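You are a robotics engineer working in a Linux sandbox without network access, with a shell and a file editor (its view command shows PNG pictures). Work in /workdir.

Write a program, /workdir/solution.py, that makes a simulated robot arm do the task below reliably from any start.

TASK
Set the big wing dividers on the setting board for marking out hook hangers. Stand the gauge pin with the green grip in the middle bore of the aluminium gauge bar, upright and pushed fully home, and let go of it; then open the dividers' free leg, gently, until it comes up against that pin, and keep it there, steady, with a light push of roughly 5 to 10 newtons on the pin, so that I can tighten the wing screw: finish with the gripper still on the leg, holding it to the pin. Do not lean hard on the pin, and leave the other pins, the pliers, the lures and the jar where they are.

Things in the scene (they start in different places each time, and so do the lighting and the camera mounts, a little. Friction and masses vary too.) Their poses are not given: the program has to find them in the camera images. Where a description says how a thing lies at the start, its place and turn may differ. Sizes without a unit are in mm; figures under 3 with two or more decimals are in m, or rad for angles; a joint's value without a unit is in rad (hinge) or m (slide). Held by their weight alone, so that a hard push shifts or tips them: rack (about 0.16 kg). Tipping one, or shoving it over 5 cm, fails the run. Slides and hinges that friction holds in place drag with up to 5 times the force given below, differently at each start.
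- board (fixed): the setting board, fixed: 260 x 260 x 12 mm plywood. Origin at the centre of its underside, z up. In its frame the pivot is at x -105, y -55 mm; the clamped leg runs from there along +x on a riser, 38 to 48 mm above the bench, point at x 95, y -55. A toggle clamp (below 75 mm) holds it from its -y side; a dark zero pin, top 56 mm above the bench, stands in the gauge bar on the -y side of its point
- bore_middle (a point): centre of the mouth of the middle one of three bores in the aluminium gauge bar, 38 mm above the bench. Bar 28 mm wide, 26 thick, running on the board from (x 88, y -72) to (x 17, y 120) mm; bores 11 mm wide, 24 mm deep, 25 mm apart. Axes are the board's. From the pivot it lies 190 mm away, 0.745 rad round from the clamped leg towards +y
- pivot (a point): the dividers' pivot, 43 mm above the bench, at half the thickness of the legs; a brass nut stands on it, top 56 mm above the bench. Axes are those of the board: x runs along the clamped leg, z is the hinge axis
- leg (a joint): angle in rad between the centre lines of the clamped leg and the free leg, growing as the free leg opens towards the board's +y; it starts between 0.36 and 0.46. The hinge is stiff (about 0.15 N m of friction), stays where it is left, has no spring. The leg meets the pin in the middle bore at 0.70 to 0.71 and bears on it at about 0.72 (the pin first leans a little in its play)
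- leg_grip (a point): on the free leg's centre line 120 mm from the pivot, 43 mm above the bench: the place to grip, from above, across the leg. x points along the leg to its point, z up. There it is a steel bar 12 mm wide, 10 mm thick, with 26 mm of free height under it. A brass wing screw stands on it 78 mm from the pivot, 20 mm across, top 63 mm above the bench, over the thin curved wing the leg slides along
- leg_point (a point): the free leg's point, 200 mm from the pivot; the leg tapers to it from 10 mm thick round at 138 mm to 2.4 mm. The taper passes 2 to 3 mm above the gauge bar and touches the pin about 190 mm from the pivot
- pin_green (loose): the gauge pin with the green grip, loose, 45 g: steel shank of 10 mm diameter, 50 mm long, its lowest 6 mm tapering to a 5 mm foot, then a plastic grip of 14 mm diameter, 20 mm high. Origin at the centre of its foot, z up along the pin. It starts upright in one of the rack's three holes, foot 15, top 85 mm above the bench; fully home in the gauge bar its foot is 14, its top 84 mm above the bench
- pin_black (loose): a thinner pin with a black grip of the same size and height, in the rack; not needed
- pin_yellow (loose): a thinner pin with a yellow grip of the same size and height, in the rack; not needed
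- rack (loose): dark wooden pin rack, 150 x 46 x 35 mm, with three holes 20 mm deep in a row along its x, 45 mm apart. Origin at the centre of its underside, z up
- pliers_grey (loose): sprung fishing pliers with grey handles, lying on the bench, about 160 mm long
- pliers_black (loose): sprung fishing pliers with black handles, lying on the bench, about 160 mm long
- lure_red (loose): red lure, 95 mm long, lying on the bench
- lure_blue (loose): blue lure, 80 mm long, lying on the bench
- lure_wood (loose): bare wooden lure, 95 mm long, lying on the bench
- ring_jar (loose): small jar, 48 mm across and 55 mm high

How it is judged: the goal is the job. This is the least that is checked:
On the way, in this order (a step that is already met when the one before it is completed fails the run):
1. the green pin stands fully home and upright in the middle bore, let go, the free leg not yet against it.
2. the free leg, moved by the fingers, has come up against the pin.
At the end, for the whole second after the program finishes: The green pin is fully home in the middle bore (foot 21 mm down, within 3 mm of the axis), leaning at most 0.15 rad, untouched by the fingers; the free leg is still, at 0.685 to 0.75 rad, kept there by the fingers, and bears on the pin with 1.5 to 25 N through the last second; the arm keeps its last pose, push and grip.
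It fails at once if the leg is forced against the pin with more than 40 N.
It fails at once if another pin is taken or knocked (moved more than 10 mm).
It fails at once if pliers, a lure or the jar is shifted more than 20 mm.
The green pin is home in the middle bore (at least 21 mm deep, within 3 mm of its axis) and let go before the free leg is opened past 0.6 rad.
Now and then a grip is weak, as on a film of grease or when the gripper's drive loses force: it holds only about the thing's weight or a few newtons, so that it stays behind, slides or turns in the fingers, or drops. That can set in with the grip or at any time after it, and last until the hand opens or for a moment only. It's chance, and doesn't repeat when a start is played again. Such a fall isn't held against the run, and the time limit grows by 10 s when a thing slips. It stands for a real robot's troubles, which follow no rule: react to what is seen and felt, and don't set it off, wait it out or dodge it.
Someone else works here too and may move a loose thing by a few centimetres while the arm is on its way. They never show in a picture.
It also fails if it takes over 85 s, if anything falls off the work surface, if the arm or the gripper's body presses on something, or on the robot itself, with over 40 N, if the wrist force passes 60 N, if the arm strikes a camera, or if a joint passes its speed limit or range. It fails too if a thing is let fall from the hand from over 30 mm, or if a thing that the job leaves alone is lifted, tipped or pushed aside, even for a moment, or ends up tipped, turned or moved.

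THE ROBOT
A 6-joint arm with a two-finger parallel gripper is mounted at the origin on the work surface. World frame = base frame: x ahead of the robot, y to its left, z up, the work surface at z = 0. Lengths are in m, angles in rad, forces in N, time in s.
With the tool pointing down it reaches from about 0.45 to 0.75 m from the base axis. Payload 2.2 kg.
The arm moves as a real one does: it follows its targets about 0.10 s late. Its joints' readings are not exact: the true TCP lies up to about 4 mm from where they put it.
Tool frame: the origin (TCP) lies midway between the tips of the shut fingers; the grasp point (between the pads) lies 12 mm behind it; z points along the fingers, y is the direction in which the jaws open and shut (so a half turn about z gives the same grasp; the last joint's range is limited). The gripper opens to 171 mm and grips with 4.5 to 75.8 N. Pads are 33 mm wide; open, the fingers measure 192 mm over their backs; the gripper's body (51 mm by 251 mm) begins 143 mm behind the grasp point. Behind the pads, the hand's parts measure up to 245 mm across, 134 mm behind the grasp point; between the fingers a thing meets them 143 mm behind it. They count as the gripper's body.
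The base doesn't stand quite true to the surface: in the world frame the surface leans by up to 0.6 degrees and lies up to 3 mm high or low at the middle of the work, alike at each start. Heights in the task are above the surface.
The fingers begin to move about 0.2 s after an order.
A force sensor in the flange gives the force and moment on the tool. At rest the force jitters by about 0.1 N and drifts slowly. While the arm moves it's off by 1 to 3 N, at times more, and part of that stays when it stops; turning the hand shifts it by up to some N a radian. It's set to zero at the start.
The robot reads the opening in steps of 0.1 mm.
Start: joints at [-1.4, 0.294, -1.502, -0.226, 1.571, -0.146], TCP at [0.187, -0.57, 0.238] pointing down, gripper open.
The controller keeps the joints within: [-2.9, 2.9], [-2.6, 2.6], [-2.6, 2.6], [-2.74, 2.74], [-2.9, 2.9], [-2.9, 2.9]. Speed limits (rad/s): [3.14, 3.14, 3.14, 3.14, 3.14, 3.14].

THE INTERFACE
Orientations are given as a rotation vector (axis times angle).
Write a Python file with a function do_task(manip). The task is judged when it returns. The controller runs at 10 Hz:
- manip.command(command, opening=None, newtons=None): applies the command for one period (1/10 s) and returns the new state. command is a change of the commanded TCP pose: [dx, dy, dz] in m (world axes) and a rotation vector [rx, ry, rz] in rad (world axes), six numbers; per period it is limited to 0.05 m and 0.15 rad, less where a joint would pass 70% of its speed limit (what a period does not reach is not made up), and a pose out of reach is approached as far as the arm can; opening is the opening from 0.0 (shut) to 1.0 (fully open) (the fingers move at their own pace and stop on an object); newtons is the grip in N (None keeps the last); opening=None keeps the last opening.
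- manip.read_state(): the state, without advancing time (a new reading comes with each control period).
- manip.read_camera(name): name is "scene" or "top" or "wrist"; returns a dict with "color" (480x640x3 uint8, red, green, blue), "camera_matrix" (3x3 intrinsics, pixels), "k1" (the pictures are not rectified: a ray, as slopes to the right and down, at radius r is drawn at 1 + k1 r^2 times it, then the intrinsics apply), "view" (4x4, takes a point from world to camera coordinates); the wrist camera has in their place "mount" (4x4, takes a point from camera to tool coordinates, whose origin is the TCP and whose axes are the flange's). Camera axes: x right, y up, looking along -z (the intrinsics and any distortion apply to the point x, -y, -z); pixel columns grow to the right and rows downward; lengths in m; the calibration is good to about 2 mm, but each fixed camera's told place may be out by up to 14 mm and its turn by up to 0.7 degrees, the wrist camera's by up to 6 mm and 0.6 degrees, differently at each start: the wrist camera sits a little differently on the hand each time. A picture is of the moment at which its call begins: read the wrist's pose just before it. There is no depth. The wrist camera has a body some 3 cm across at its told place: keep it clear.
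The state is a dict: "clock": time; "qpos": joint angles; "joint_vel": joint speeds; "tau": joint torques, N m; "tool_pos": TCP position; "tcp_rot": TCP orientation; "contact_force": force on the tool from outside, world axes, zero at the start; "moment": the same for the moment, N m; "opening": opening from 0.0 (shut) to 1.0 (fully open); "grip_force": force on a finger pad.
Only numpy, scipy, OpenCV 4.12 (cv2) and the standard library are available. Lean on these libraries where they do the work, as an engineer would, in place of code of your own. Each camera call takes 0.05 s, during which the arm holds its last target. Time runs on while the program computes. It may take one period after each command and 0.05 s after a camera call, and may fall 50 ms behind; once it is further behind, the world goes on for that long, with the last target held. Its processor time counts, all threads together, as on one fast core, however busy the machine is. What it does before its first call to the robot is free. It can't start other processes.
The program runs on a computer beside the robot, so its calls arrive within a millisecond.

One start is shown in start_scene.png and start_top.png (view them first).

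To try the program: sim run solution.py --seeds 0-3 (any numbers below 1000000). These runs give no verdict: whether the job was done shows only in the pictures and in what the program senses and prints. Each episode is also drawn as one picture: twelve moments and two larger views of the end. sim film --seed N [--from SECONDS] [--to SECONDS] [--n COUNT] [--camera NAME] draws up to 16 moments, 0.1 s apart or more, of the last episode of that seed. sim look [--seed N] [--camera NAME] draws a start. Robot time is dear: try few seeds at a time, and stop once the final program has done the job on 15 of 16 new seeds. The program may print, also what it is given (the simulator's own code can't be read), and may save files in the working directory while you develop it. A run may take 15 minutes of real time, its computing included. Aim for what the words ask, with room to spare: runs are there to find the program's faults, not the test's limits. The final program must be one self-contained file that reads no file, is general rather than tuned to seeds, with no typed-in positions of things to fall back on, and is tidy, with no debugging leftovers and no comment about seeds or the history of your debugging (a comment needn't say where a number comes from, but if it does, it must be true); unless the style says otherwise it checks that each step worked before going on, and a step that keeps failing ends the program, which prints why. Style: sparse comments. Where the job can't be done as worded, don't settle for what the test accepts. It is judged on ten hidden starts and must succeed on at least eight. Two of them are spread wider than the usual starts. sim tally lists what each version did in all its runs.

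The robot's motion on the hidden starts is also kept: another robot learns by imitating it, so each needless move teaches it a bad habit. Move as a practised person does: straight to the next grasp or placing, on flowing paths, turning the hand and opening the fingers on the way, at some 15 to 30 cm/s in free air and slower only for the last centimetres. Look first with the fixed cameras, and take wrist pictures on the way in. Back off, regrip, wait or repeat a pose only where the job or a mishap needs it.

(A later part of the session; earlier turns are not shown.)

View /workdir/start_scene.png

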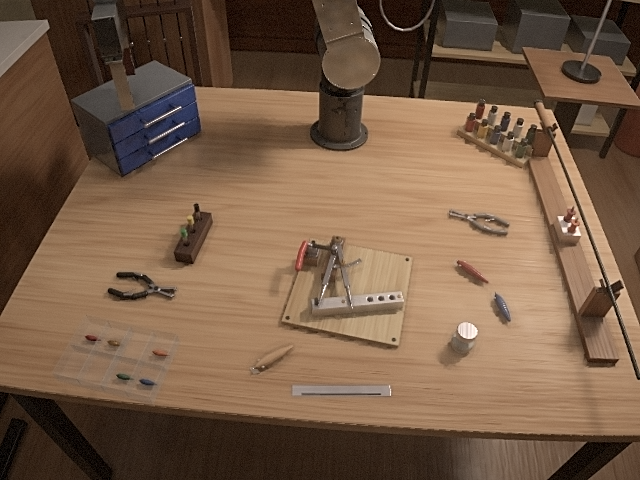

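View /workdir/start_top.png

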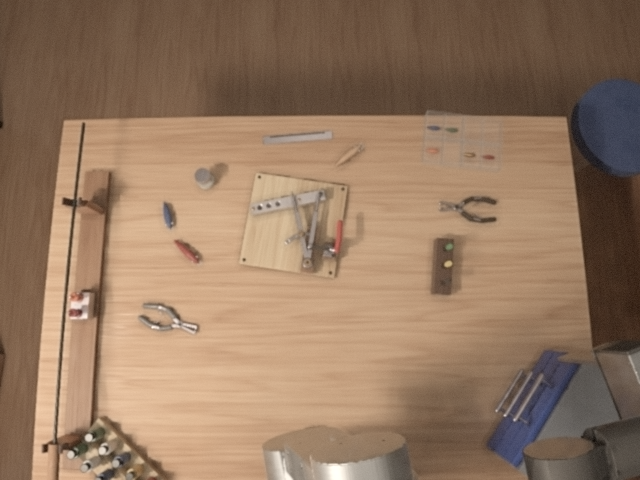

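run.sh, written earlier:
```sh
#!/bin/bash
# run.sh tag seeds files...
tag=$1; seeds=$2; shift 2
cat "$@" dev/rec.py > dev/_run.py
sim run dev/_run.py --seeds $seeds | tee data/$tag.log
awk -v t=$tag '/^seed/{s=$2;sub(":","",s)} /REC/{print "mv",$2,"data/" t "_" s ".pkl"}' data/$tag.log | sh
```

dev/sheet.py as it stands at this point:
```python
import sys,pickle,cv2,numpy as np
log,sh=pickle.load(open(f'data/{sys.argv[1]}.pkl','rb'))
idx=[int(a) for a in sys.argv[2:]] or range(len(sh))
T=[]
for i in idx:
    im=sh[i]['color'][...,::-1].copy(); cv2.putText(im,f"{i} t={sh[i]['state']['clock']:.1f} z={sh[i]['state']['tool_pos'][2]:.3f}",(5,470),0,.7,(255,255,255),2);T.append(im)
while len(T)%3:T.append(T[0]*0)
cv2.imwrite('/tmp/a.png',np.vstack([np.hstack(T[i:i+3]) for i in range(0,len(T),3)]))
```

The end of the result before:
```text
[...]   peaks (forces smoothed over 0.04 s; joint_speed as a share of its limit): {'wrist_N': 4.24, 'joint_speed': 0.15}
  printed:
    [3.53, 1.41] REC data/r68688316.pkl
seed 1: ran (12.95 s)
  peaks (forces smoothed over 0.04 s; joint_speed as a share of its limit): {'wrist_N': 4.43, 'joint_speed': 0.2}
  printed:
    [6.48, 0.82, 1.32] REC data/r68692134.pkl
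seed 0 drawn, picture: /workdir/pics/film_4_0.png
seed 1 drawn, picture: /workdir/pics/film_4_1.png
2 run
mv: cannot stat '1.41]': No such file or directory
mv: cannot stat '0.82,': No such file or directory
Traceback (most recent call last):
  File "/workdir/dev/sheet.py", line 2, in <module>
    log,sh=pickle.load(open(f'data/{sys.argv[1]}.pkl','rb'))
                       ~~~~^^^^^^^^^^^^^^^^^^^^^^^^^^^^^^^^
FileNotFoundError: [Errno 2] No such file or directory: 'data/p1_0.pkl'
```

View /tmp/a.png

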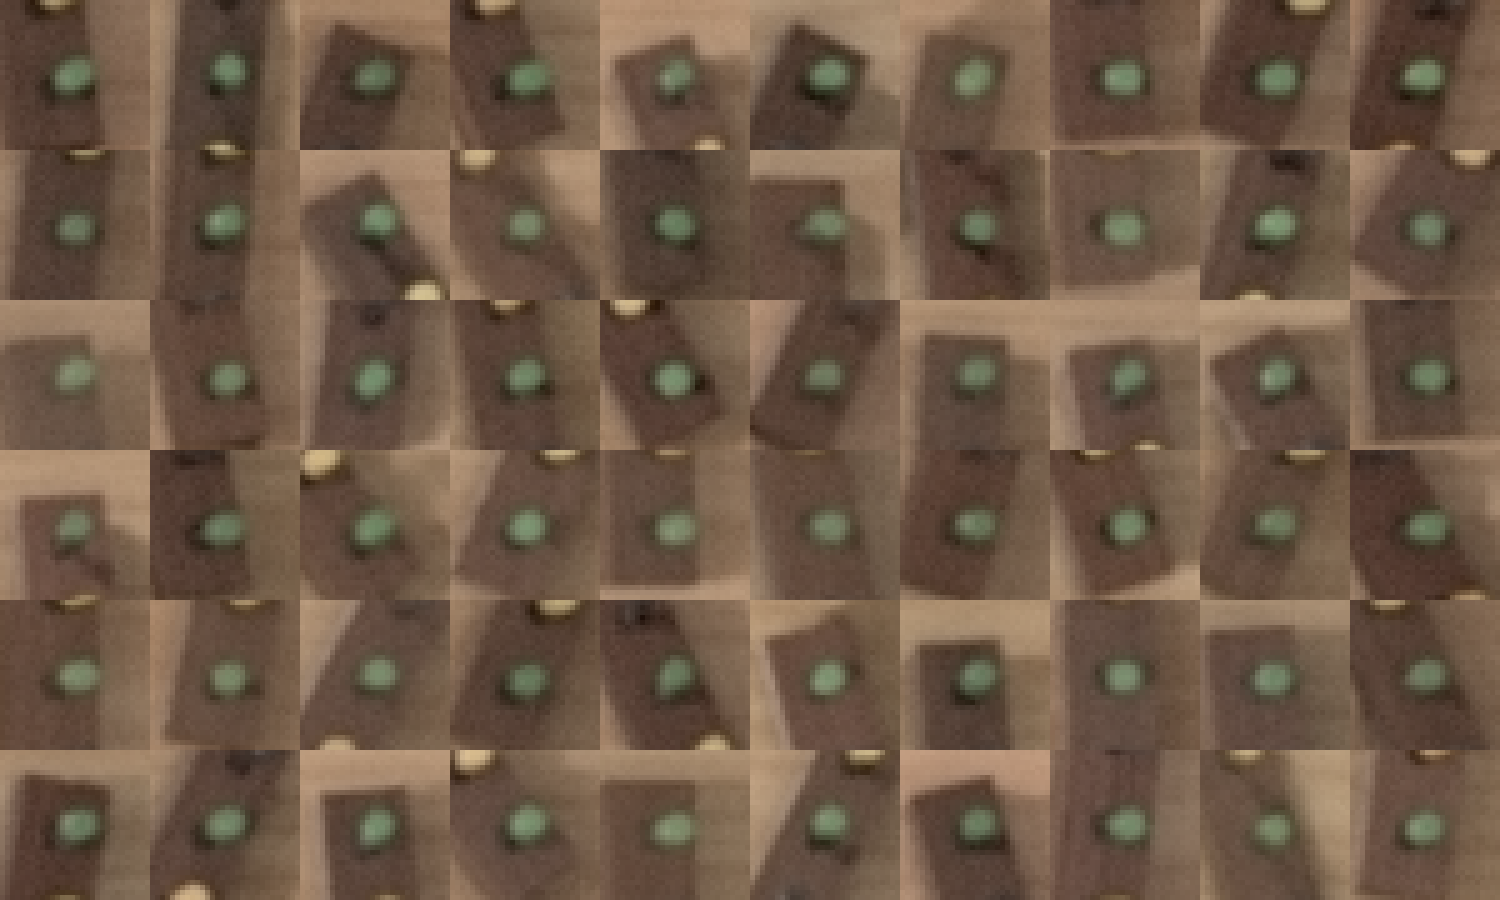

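```bash
cd /workdir; sed -i 's/"mv",\$2/"mv",$NF/' dev/run.sh; mv data/r68688316.pkl data/p1_0.pkl; mv data/r68692134.pkl data/p1_1.pkl; python3 dev/sheet.py p1_0 3 5 6 8 10 11 13 15 16 17 18
cat > dev/trace.py <<'E'
import sys,pickle,numpy as np
from scipy.spatial.transform import Rotation as R
np.set_printoptions(precision=1,suppress=True,linewidth=200,floatmode='fixed',sign=' ')
log,sh=pickle.load(open(f'data/{sys.argv[1]}.pkl','rb'))
a,b=(float(x) for x in sys.argv[2:4]) if len(sys.argv)>2 else (0,999)
p=log[0]['tool_pos'].copy(); r=R.from_rotvec(log[0]['tcp_rot'])
for s in log:
    p=p+s['cmd'][:3]; r=R.from_rotvec(s['cmd'][3:])*r
    if a<=s['clock']<=b: print(f"{s['clock']:5.2f}",s['tool_pos']*1e3,'d',s['cmd'][:3]*1e3,'e',(s['tool_pos']-p)*1e3,'er',(R.from_rotvec(s['tcp_rot'])*r.inv()).as_rotvec()*1e3,'F',s['contact_force'],'M10',s['moment']*10,f"o{s['opening']*171:.1f} g{s['grip_force']:.0f}")
E
python3 dev/trace.py p1_0
```

View /tmp/a.png

```text
 0.00 [ 185.9 -564.6  232.2] d [ 0.0  0.0  0.0] e [ 0.0  0.0  0.0] er [ 0.0  0.0 -0.0] F [ 0.0  0.0  0.0] M10 [-0.0 -0.0  0.0] o171.0 g0
 0.25 [ 186.0 -564.5  232.2] d [ 2.0  1.1 -0.3] e [-1.9 -1.1  0.4] er [-0.0  0.2 -6.2] F [-0.5 -0.2 -0.2] M10 [-0.1  0.5 -0.1] o171.0 g0
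 0.35 [ 188.5 -565.0  233.7] d [ 5.7  3.3 -0.9] e [-5.2 -4.8  2.7] er [ -4.6  -0.4 -17.5] F [-1.2  0.7  0.3] M10 [-0.5  1.0 -0.0] o171.0 g0
 0.45 [ 194.9 -563.8  235.6] d [ 9.1  5.2 -1.4] e [-7.9 -8.9  6.1] er [-11.3  -1.8 -28.2] F [-1.0 -0.5  1.0] M10 [-0.5  1.0  0.0] o163.2 g0
 0.55 [ 204.4 -558.8  234.5] d [12.2  7.0 -1.9] e [-10.5 -10.9   7.0] er [-12.1  -2.2 -37.8] F [-1.8  0.2 -1.5] M10 [-0.0  1.1 -0.0] o151.0 g0
 0.65 [ 217.1 -551.9  232.9] d [14.9  8.6 -2.4] e [-12.7 -12.6   7.7] er [-12.7  -3.3 -46.4] F [-2.3  1.3  0.2] M10 [ 0.1  1.0  0.0] o138.5 g0
 0.75 [ 232.4 -543.6  231.0] d [17.3  9.9 -2.7] e [-14.7 -14.3   8.5] er [-13.4  -4.4 -54.1] F [-4.3 -1.1  0.8] M10 [ 0.0  1.2  0.1] o125.9 g0
 0.85 [ 249.9 -533.7  228.3] d [19.3 11.1 -3.1] e [-16.6 -15.4   9.0] er [-13.3  -5.4 -60.9] F [-2.5 -1.6  0.1] M10 [ 0.0  1.2  0.1] o113.1 g0
 0.95 [ 269.3 -522.5  225.3] d [21.0 12.1 -3.3] e [-18.2 -16.3   9.2] er [-12.7  -6.3 -66.7] F [-4.4 -1.3 -1.2] M10 [ 0.1  1.6  0.1] o100.5 g0
 1.05 [ 290.3 -510.3  222.1] d [22.4 12.9 -3.6] e [-19.6 -17.0   9.6] er [-12.2  -7.4 -71.5] F [-4.3  0.1 -0.4] M10 [ 0.1  1.8  0.2] o87.9 g0
 1.15 [ 312.9 -497.8  219.7] d [23.4 13.5 -3.7] e [-20.5 -17.9  10.9] er [-13.4  -9.3 -74.9] F [-4.2 -0.2 -0.0] M10 [ 0.0  1.9  0.2] o75.2 g0
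 1.25 [ 336.2 -484.3  215.9] d [24.1 13.8 -3.8] e [-21.2 -18.2  11.0] er [-12.3 -10.3 -77.4] F [-6.3 -0.5 -0.1] M10 [ 0.0  2.2  0.2] o62.5 g0
 1.35 [ 360.1 -470.1  211.7] d [24.4 14.0 -3.9] e [-21.8 -18.1  10.6] er [-10.6 -10.9 -78.7] F [-7.4  0.5 -2.2] M10 [-0.1  2.6  0.3] o49.9 g0
 1.45 [ 384.1 -455.4  206.9] d [24.4 14.0 -3.9] e [-22.2 -17.5   9.7] er [ -7.8 -10.7 -78.9] F [-7.5 -2.7 -0.8] M10 [-0.0  2.9  0.4] o45.6 g0
 1.55 [ 408.5 -441.6  203.2] d [24.1 13.8 -3.8] e [-21.8 -17.5   9.8] er [ -7.2 -11.8 -77.9] F [-8.2 -0.4  0.0] M10 [-0.2  2.9  0.5] o45.0 g0
 1.65 [ 432.5 -427.7  199.3] d [23.4 13.5 -3.7] e [-21.3 -17.0   9.6] er [ -5.8 -12.2 -75.8] F [-8.1 -0.7  0.8] M10 [-0.2  3.0  0.5] o45.0 g0
 1.80 [ 457.9 -412.6  194.2] d [22.4 12.9 -3.6] e [-18.3 -14.8   8.1] er [ -3.7 -11.4 -63.5] F [-12.4  -3.7  -1.1] M10 [-2.2  5.8  0.4] o45.0 g0
 1.90 [ 477.9 -402.5  192.6] d [21.0 12.1 -3.3] e [-19.4 -16.8   9.9] er [ -5.3 -13.9 -68.5] F [-8.7 -3.3  0.2] M10 [-0.6  3.1  0.6] o45.0 g0
 2.00 [ 498.4 -390.6  188.8] d [19.3 11.1 -3.1] e [-18.2 -16.0   9.1] er [ -3.7 -13.7 -64.4] F [-10.5  -4.0  -0.5] M10 [-1.1  4.1  0.8] o45.0 g0
 2.10 [ 517.9 -379.4  185.5] d [17.3  9.9 -2.7] e [-15.9 -14.7   8.6] er [ -2.8 -14.4 -57.6] F [-10.9  -4.0   0.5] M10 [-0.9  3.6  0.9] o45.0 g0
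 2.20 [ 535.0 -369.4  182.6] d [14.9  8.6 -2.4] e [-13.8 -13.3   8.0] er [ -1.9 -14.3 -49.9] F [-12.5  -4.9  -0.3] M10 [-1.0  3.9  0.9] o45.0 g0
 2.35 [ 551.2 -359.7  179.3] d [12.2  7.0 -1.9] e [ -9.7 -10.6   6.6] er [ -0.1 -13.4 -35.1] F [-12.2  -6.0  -1.6] M10 [-2.2  5.2  0.8] o45.0 g0
 2.45 [ 561.8 -355.0  179.3] d [ 9.1  5.2 -1.4] e [ -8.3 -11.2   8.1] er [ -1.8 -15.9 -31.7] F [-11.5  -4.5  -0.4] M10 [-1.5  3.9  1.0] o45.0 g0
 2.55 [ 570.9 -349.6  177.6] d [ 5.7  3.3 -0.9] e [-4.9 -9.0  7.3] er [ -1.0 -15.7 -20.8] F [-11.3  -5.8  -0.5] M10 [-1.6  3.8  1.0] o45.0 g0
 2.65 [ 576.1 -346.1  175.9] d [ 2.0  1.1 -0.3] e [-1.7 -6.6  5.9] er [  0.2 -14.6  -8.8] F [-10.8  -5.8  -0.8] M10 [-1.4  3.7  0.9] o45.0 g0
 2.75 [ 578.2 -345.2  175.7] d [ 0.0  0.0 -2.6] e [ 0.5 -5.8  8.3] er [ -0.5 -15.3  -1.6] F [-11.9  -5.9  -0.5] M10 [-1.8  4.1  1.0] o45.0 g0
 2.85 [ 579.2 -346.0  174.4] d [ 0.0  0.0 -6.8] e [ 1.4 -6.6 13.8] er [ -2.8 -17.9  -0.7] F [-12.0  -7.0   0.7] M10 [-2.2  4.6  1.0] o45.0 g0
 2.95 [ 579.5 -346.0  167.9] d [ 0.0  0.0 -9.6] e [ 1.7 -6.6 16.9] er [ -3.3 -18.6  -0.4] F [-11.1  -5.9   1.3] M10 [-1.8  4.2  0.9] o45.0 g0
 3.05 [ 578.4 -345.4  156.4] d [  0.0   0.0 -11.0] e [ 0.6 -6.0 16.4] er [ -0.8 -15.3  -0.6] F [-11.6  -7.0   0.4] M10 [-2.0  4.3  0.9] o45.0 g0
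 3.20 [ 577.5 -344.5  142.3] d [  0.0   0.0 -11.0] e [-0.2 -5.1 13.3] er [  2.0 -12.1  -0.4] F [-12.6  -6.4  -1.1] M10 [-1.5  5.0  1.0] o45.0 g0
 3.30 [ 579.9 -346.0  136.6] d [ 0.0  0.0 -9.6] e [ 2.1 -6.6 17.2] er [ -3.4 -19.0  -0.1] F [-11.5  -6.8   0.6] M10 [-2.2  4.0  0.9] o45.0 g0
 3.40 [ 578.2 -344.7  124.8] d [ 0.0  0.0 -6.8] e [ 0.5 -5.3 12.3] er [  0.5 -14.1  -0.1] F [-12.8  -6.6  -0.7] M10 [-1.7  4.8  1.0] o45.0 g0
 3.50 [ 577.7 -344.3  117.3] d [ 0.0  0.0 -2.6] e [-0.1 -4.9  7.4] er [  2.0 -12.4  -0.1] F [-11.9  -5.5  -1.7] M10 [-1.7  4.6  1.0] o45.0 g0
 3.60 [ 578.4 -344.8  115.9] d [ 0.0  0.0  0.0] e [ 0.6 -5.4  5.9] er [  0.3 -14.4   0.0] F [-12.4  -5.9  -1.3] M10 [-1.9  4.5  1.0] o45.0 g0
 3.70 [ 579.2 -345.3  116.8] d [ 0.0  0.0  0.0] e [ 1.4 -5.9  6.8] er [ -1.4 -16.7   0.1] F [-11.9  -6.2  -0.1] M10 [-2.0  4.3  1.0] o45.0 g0
 3.80 [ 578.9 -345.1  116.4] d [ 0.0  0.0  0.0] e [ 1.1 -5.7  6.4] er [ -0.9 -15.9   0.1] F [-12.0  -6.2  -0.9] M10 [-1.8  4.6  1.0] o45.0 g0
 3.90 [ 579.0 -345.2  116.6] d [ 0.0  0.0  0.0] e [ 1.3 -5.8  6.6] er [ -1.2 -16.4   0.1] F [-11.9  -6.5  -0.5] M10 [-2.0  4.5  1.0] o45.0 g0
 4.05 [ 578.9 -345.1  116.3] d [-0.2  0.1 -1.7] e [ 1.3 -5.8  8.0] er [ -1.1 -16.6   0.1] F [-12.1  -6.1  -0.5] M10 [-1.9  4.5  1.0] o45.0 g0
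 4.15 [ 579.2 -345.3  115.6] d [-0.7  0.4 -4.6] e [ 2.3 -6.4 11.9] er [ -2.5 -19.6   0.2] F [-11.9  -6.2   0.5] M10 [-1.9  4.2  1.0] o45.0 g0
 4.25 [ 578.5 -344.7  110.6] d [-1.0  0.6 -6.8] e [ 2.6 -6.4 13.7] er [ -1.9 -19.9   0.4] F [-11.3  -7.0   0.8] M10 [-2.0  4.1  0.9] o45.0 g0
 4.35 [ 576.9 -343.8  102.6] d [-1.2  0.7 -8.2] e [ 2.1 -6.1 13.9] er [ -0.7 -18.2   0.6] F [-11.9  -7.0  -1.2] M10 [-2.1  4.5  1.0] o45.0 g0
 4.45 [ 575.6 -343.0   94.0] d [-1.3  0.7 -9.0] e [ 2.1 -6.1 14.3] er [ -0.3 -17.8   0.4] F [-11.2  -5.8  -0.9] M10 [-2.1  4.2  0.9] o45.0 g0
 4.55 [ 574.3 -342.3   85.0] d [-1.3  0.7 -9.0] e [ 2.1 -6.1 14.3] er [ -0.3 -17.6   0.3] F [-11.1  -5.3  -0.8] M10 [-1.9  4.3  1.0] o45.0 g0
 4.65 [ 573.0 -341.6   76.1] d [-1.2  0.7 -8.2] e [ 1.9 -6.1 13.6] er [ -0.2 -17.2   0.2] F [-11.4  -6.3  -0.8] M10 [-2.0  4.3  1.0] o45.0 g0
 4.75 [ 571.8 -340.9   68.0] d [-1.0  0.6 -6.8] e [ 1.7 -5.9 12.3] er [ -0.0 -16.7   0.1] F [-12.2  -7.2  -0.0] M10 [-2.0  4.2  1.1] o45.0 g0
 4.85 [ 570.8 -340.3   61.4] d [-0.7  0.4 -4.6] e [ 1.4 -5.7 10.4] er [  0.0 -16.1   0.1] F [-11.7  -6.9  -0.9] M10 [-1.9  4.2  1.0] o45.0 g0
 4.95 [ 570.2 -339.9   57.1] d [-0.2  0.1 -1.7] e [ 1.0 -5.5  7.7] er [  0.1 -15.3   0.1] F [-11.7  -5.8  -1.0] M10 [-1.8  4.2  1.1] o45.0 g0
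 5.05 [ 570.1 -339.9   55.7] d [ 0.0  0.0  0.0] e [ 0.9 -5.5  6.3] er [ -0.3 -15.4   0.0] F [-12.2  -6.3  -0.5] M10 [-1.8  4.2  1.1] o45.0 g0
 5.15 [ 570.6 -340.3   56.2] d [ 0.0  0.0  0.0] e [ 1.3 -5.9  6.8] er [ -1.4 -16.6   0.1] F [-12.5  -6.5  -0.3] M10 [-2.1  4.1  1.0] o45.0 g0
 5.30 [ 570.4 -340.2   56.0] d [ 0.0  0.0  0.0] e [ 1.2 -5.7  6.6] er [ -1.1 -16.2   0.1] F [-11.8  -6.3  -0.4] M10 [-2.0  4.2  1.0] o45.0 g0
 5.40 [ 570.4 -340.2   56.0] d [ 0.0  0.0  0.0] e [ 1.2 -5.8  6.6] er [ -1.1 -16.3   0.1] F [-12.2  -6.1  -0.6] M10 [-2.0  4.2  1.1] o45.0 g0
 5.50 [ 570.4 -340.1   55.9] d [ 0.0  0.0  0.0] e [ 1.1 -5.7  6.6] er [ -1.1 -16.2   0.1] F [-12.2  -6.5  -0.4] M10 [-1.8  4.2  1.0] o37.2 g0
 5.60 [ 570.3 -340.1   55.9] d [ 0.0  0.0  0.0] e [ 1.1 -5.7  6.5] er [ -1.0 -16.1   0.0] F [-12.2  -6.7  -0.3] M10 [-1.9  4.2  1.0] o25.0 g0
 5.70 [ 570.3 -340.1   55.9] d [ 0.0  0.0  0.0] e [ 1.1 -5.7  6.5] er [ -1.0 -16.1   0.1] F [-12.1  -6.2  -0.3] M10 [-2.0  4.0  1.1] o13.3 g30
 5.80 [ 570.3 -340.1   55.9] d [ 0.0  0.0  0.0] e [ 1.1 -5.7  6.5] er [ -1.0 -16.0   0.1] F [-12.0  -6.4  -0.4] M10 [-2.1  4.1  1.1] o13.1 g30
 5.90 [ 570.3 -340.1   55.9] d [ 0.0  0.0  0.0] e [ 1.1 -5.7  6.5] er [ -1.0 -16.1   0.0] F [-11.9  -6.4  -0.2] M10 [-2.1  4.0  1.0] o13.1 g30
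 6.00 [ 570.3 -340.1   55.9] d [ 0.0  0.0  0.0] e [ 1.1 -5.7  6.5] er [ -1.1 -16.1   0.0] F [-11.7  -6.4  -0.2] M10 [-2.2  4.0  1.0] o13.1 g30
 6.10 [ 570.3 -340.1   55.9] d [ 0.0  0.0  0.0] e [ 1.1 -5.7  6.5] er [ -1.0 -16.1   0.1] F [-11.9  -6.1   0.0] M10 [-2.0  4.1  1.0] o13.1 g30
 6.20 [ 570.3 -340.2   55.9] d [ 0.0  0.0  0.0] e [ 1.1 -5.7  6.5] er [ -1.1 -16.1   0.1] F [-11.9  -6.3   0.2] M10 [-1.9  4.3  0.9] o13.1 g30
 6.35 [ 570.3 -340.1   55.9] d [ 0.0  0.0  1.8] e [ 1.1 -5.7  4.6] er [ -1.0 -15.9   0.0] F [-11.7  -6.5   0.8] M10 [-2.7  3.5  1.0] o13.1 g30
 6.45 [ 569.1 -339.1   56.1] d [ 0.0  0.0  5.1] e [-0.2 -4.7 -0.3] er [  1.9 -12.6  -0.1] F [-11.4  -6.2  -1.5] M10 [-2.4  2.4  1.0] o13.1 g30
 6.55 [ 568.5 -338.6   60.6] d [ 0.0  0.0  7.7] e [-0.8 -4.2 -3.5] er [  3.1 -10.9   0.0] F [-13.1  -6.8  -2.1] M10 [-1.8  4.1  1.1] o13.1 g30
 6.65 [ 569.7 -339.6   70.4] d [ 0.0  0.0  9.7] e [ 0.5 -5.1 -3.3] er [  0.6 -14.4   0.0] F [-10.8  -6.0  -1.4] M10 [-1.2  3.7  1.0] o13.1 g30
 6.75 [ 570.2 -340.0   81.1] d [  0.0   0.0  11.0] e [ 1.0 -5.6 -3.6] er [ -0.8 -15.7   0.0] F [-11.9  -6.4  -0.7] M10 [-1.9  4.1  1.0] o13.1 g30
 6.85 [ 570.3 -340.0   92.2] d [  0.0   0.0  11.6] e [ 1.0 -5.6 -4.2] er [ -0.9 -15.9   0.1] F [-10.7  -6.2  -0.3] M10 [-1.9  4.1  1.1] o13.1 g30
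 7.00 [ 571.2 -340.8  106.7] d [  0.0   0.0  11.6] e [ 2.0 -6.4 -1.3] er [ -3.3 -18.9   0.1] F [-11.5  -6.4  -0.1] M10 [-2.5  3.5  1.0] o13.1 g30
 7.10 [ 568.8 -339.0  112.8] d [  0.0   0.0  11.0] e [-0.4 -4.5 -6.2] er [  2.4 -11.6   0.0] F [-12.2  -5.3  -1.7] M10 [-1.4  4.8  1.0] o13.1 g30
 7.20 [ 570.2 -340.0  125.6] d [ 0.0  0.0  9.7] e [ 1.0 -5.6 -3.1] er [ -0.7 -15.6   0.1] F [-12.0  -6.0  -0.2] M10 [-1.9  3.8  1.0] o13.1 g30
 7.30 [ 570.6 -340.3  136.0] d [ 0.0  0.0  7.7] e [ 1.4 -5.9 -0.4] er [ -1.8 -17.1   0.1] F [-11.8  -6.7  -0.7] M10 [-2.1  4.1  1.0] o13.1 g30
 7.40 [ 570.4 -340.2  143.2] d [ 0.0  0.0  5.1] e [ 1.1 -5.8  1.6] er [ -1.4 -16.4   0.0] F [-11.9  -6.1   0.3] M10 [-2.0  4.1  1.0] o13.1 g30
 7.50 [ 570.4 -340.1  147.8] d [ 0.0  0.0  1.8] e [ 1.2 -5.7  4.5] er [ -1.3 -16.4   0.1] F [-11.6  -6.0  -0.0] M10 [-1.8  4.0  1.0] o13.1 g30
 7.60 [ 570.3 -340.1  149.5] d [ 0.0  0.0  0.0] e [ 1.0 -5.7  6.1] er [ -1.0 -16.0   0.0] F [-11.5  -5.9  -0.6] M10 [-1.9  4.0  1.0] o13.1 g30
 7.70 [ 569.9 -339.7  148.9] d [ 0.0  0.0  0.0] e [ 0.6 -5.3  5.6] er [  0.1 -14.6   0.1] F [-11.6  -5.7  -1.3] M10 [-1.6  4.1  1.0] o13.1 g30
 7.80 [ 569.9 -339.8  149.2] d [ 0.0  0.0  0.0] e [ 0.7 -5.4  5.8] er [ -0.1 -14.9   0.1] F [-11.2  -5.5  -0.8] M10 [-1.8  4.0  1.0] o13.1 g30
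 7.95 [ 570.0 -339.7  149.2] d [ 0.8  2.7 -0.1] e [-0.0 -8.0  5.9] er [ -0.3 -14.8  -1.0] F [-11.8  -6.3  -1.0] M10 [-2.4  4.3  1.0] o13.1 g30
 8.05 [ 571.2 -337.0  149.8] d [ 2.4  7.8 -0.2] e [ -1.2 -13.1   6.7] er [ -1.1 -15.5  -2.5] F [-12.0  -6.7  -1.0] M10 [-3.0  4.4  0.9] o13.1 g30
 8.15 [ 573.6 -328.6  149.5] d [ 3.7 12.4 -0.3] e [ -2.5 -17.1   6.7] er [ -1.0 -15.4  -2.9] F [-13.2  -7.9  -0.8] M10 [-2.9  4.5  1.0] o13.1 g30
 8.25 [ 577.5 -315.6  149.0] d [ 4.9 16.3 -0.4] e [ -3.5 -20.5   6.7] er [ -0.8 -15.3  -2.8] F [-12.0  -8.1  -0.7] M10 [-2.8  4.6  0.9] o13.1 g30
 8.35 [ 582.7 -298.9  148.8] d [ 5.9 19.7 -0.5] e [ -4.3 -23.5   7.0] er [ -1.0 -15.7  -2.8] F [-13.2  -8.6   0.0] M10 [-2.7  4.4  1.0] o13.1 g30
 8.45 [ 588.8 -278.9  148.4] d [ 6.8 22.6 -0.6] e [ -5.0 -26.1   7.2] er [ -1.0 -15.9  -2.8] F [-13.5  -7.1  -0.1] M10 [-2.5  4.3  1.0] o13.1 g30
 8.55 [ 595.6 -256.2  147.9] d [ 7.5 24.8 -0.7] e [ -5.6 -28.2   7.3] er [ -0.9 -15.9  -2.8] F [-11.8  -7.6  -1.1] M10 [-2.4  4.4  1.1] o13.1 g30
 8.65 [ 603.1 -231.3  147.3] d [ 8.0 26.5 -0.7] e [ -6.1 -29.8   7.4] er [ -0.9 -16.0  -2.8] F [-12.2  -9.7  -2.1] M10 [-2.4  4.3  1.0] o13.1 g30
 8.75 [ 611.1 -204.8  146.7] d [ 8.3 27.7 -0.7] e [ -6.4 -30.9   7.5] er [ -0.9 -16.2  -2.7] F [-10.4  -6.3  -0.2] M10 [-2.2  4.1  1.0] o13.1 g30
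 8.85 [ 619.3 -177.0  146.0] d [ 8.5 28.2 -0.7] e [ -6.7 -31.4   7.6] er [ -0.7 -16.2  -2.6] F [-13.4  -6.1  -2.4] M10 [-2.2  4.2  1.1] o13.1 g30
 9.00 [ 628.3 -145.2  145.4] d [ 8.5 28.2 -0.7] e [ -6.1 -27.8   7.7] er [ -0.5 -16.5  -1.8] F [-13.2 -10.0   0.1] M10 [-4.6  5.2  1.0] o13.1 g30
 9.10 [ 636.0 -122.0  144.9] d [ 8.3 27.7 -0.7] e [ -6.7 -32.2   8.0] er [ -1.7 -17.4  -4.7] F [-12.8  -7.2  -0.8] M10 [-2.1  4.1  1.0] o13.1 g30
 9.20 [644.3 -93.9 144.2] d [ 8.0 26.5 -0.7] e [ -6.4 -30.8   8.0] er [ -0.8 -17.6  -3.2] F [-11.8  -8.1  -1.4] M10 [-2.2  4.3  1.1] o13.1 g30
 9.30 [652.1 -67.2 143.3] d [ 7.5 24.8 -0.7] e [ -6.0 -28.9   7.7] er [ -0.3 -17.3  -2.3] F [-12.3  -6.8  -1.6] M10 [-1.5  4.2  1.1] o13.1 g30
 9.45 [660.1 -39.4 142.0] d [ 6.8 22.6 -0.6] e [ -4.8 -23.6   7.1] er [ -0.2 -16.2  -1.4] F [-12.6  -8.0  -0.1] M10 [-3.5  4.9  1.0] o13.1 g30
 9.55 [666.1 -21.9 141.7] d [ 5.9 19.7 -0.5] e [ -4.8 -25.9   7.3] er [ -1.2 -16.5  -4.4] F [-11.6  -6.5  -1.4] M10 [-1.8  4.2  1.1] o13.1 g30
 9.65 [671.9  -1.7 141.0] d [ 4.9 16.3 -0.4] e [ -3.8 -22.0   7.1] er [ -0.4 -16.4  -2.4] F [-11.0  -7.7  -0.2] M10 [-1.8  4.3  1.1] o13.1 g30
 9.80 [ 677.0   16.8  139.8] d [ 3.7 12.4 -0.3] e [ -2.5 -15.8   6.1] er [  0.1 -14.9  -1.0] F [-12.4  -7.1  -0.6] M10 [-2.6  4.5  1.1] o13.1 g30
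 9.90 [ 680.3   25.9  140.0] d [ 2.4  7.8 -0.2] e [ -1.5 -14.6   6.5] er [ -0.3 -15.7  -2.3] F [-12.9  -5.9  -0.9] M10 [-1.7  4.1  1.1] o13.1 g30
10.00 [ 682.7   34.4  139.8] d [ 0.8  2.7 -0.1] e [ 0.1 -8.8  6.4] er [  0.3 -16.1   0.2] F [-12.1  -5.4  -1.2] M10 [-1.1  4.1  1.1] o13.1 g30
10.15 [ 683.4   37.2  139.4] d [ 0.0  0.0  0.0] e [ 0.7 -6.0  6.0] er [  0.0 -15.2  -0.1] F [-11.8  -6.0  -0.8] M10 [-1.8  4.1  1.1] o13.1 g30
10.25 [ 683.6   37.0  139.6] d [ 0.0  0.0  0.0] e [ 0.9 -6.3  6.3] er [ -0.2 -15.7  -0.8] F [-12.3  -6.9  -0.4] M10 [-2.2  4.1  1.1] o13.1 g30
10.35 [ 683.5   37.1  139.6] d [ 0.0  0.0  0.0] e [ 0.9 -6.1  6.2] er [ -0.1 -15.5  -0.6] F [-12.0  -7.0  -0.8] M10 [-2.0  4.3  1.1] o13.1 g30
10.50 [ 683.6   37.2  139.6] d [ 0.0  0.0 -1.9] e [ 0.9 -6.1  8.2] er [ -0.1 -15.6  -0.6] F [-12.1  -6.6  -0.4] M10 [-2.1  4.6  1.0] o13.1 g30
10.60 [ 684.7   37.3  138.8] d [ 0.0  0.0 -5.0] e [ 2.1 -6.0 12.4] er [ -0.3 -18.8  -0.4] F [-11.5  -7.0   0.7] M10 [-2.1  4.1  1.0] o13.1 g30
10.70 [ 684.5   37.5  133.3] d [ 0.1  0.1 -7.1] e [ 1.8 -5.8 14.1] er [ -0.2 -18.1  -0.3] F [-11.0  -7.1   1.1] M10 [-2.0  4.2  1.1] o13.1 g30
10.80 [ 683.6   37.7  124.7] d [ 0.1  0.1 -8.2] e [ 0.8 -5.7 13.6] er [  0.1 -15.0  -0.2] F [-13.0  -7.8  -0.3] M10 [-2.1  4.4  1.1] o13.1 g30
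10.90 [ 683.5   37.8  116.3] d [ 0.1  0.1 -8.2] e [ 0.6 -5.7 13.3] er [  0.2 -14.4  -0.2] F [-11.3  -7.2  -0.9] M10 [-2.1  4.2  1.1] o13.1 g30
11.00 [ 683.5   37.8  108.2] d [ 0.1  0.1 -7.1] e [ 0.6 -5.7 12.4] er [  0.2 -14.3  -0.2] F [-11.7  -6.9  -1.4] M10 [-2.1  4.2  1.1] o13.1 g30
11.10 [ 683.5   37.9  101.2] d [ 0.0  0.0 -5.0] e [ 0.5 -5.6 10.5] er [  0.3 -13.9  -0.3] F [-12.2  -7.8  -1.4] M10 [-2.2  4.4  1.0] o13.1 g30
11.20 [ 683.4   38.0   96.4] d [ 0.0  0.0 -1.9] e [ 0.4 -5.6  7.6] er [  0.3 -13.7  -0.2] F [-12.7  -6.2  -1.8] M10 [-2.2  4.3  1.0] o13.1 g30
11.30 [ 683.7   38.0   94.9] d [ 0.0  0.0  0.0] e [ 0.6 -5.6  6.1] er [  0.2 -14.5  -0.2] F [-12.7  -7.0  -1.0] M10 [-2.2  4.4  1.2] o13.1 g30
11.40 [ 684.3   38.0   95.6] d [ 0.0  0.0  0.0] e [ 1.3 -5.6  6.7] er [  0.1 -16.6  -0.1] F [-12.3  -6.9  -0.3] M10 [-2.1  4.1  1.1] o13.1 g30
11.50 [ 684.2   38.0   95.3] d [ 0.0  0.0  0.0] e [ 1.1 -5.6  6.4] er [  0.1 -16.1  -0.1] F [-12.6  -6.6  -1.6] M10 [-2.1  4.6  1.1] o13.1 g30
```

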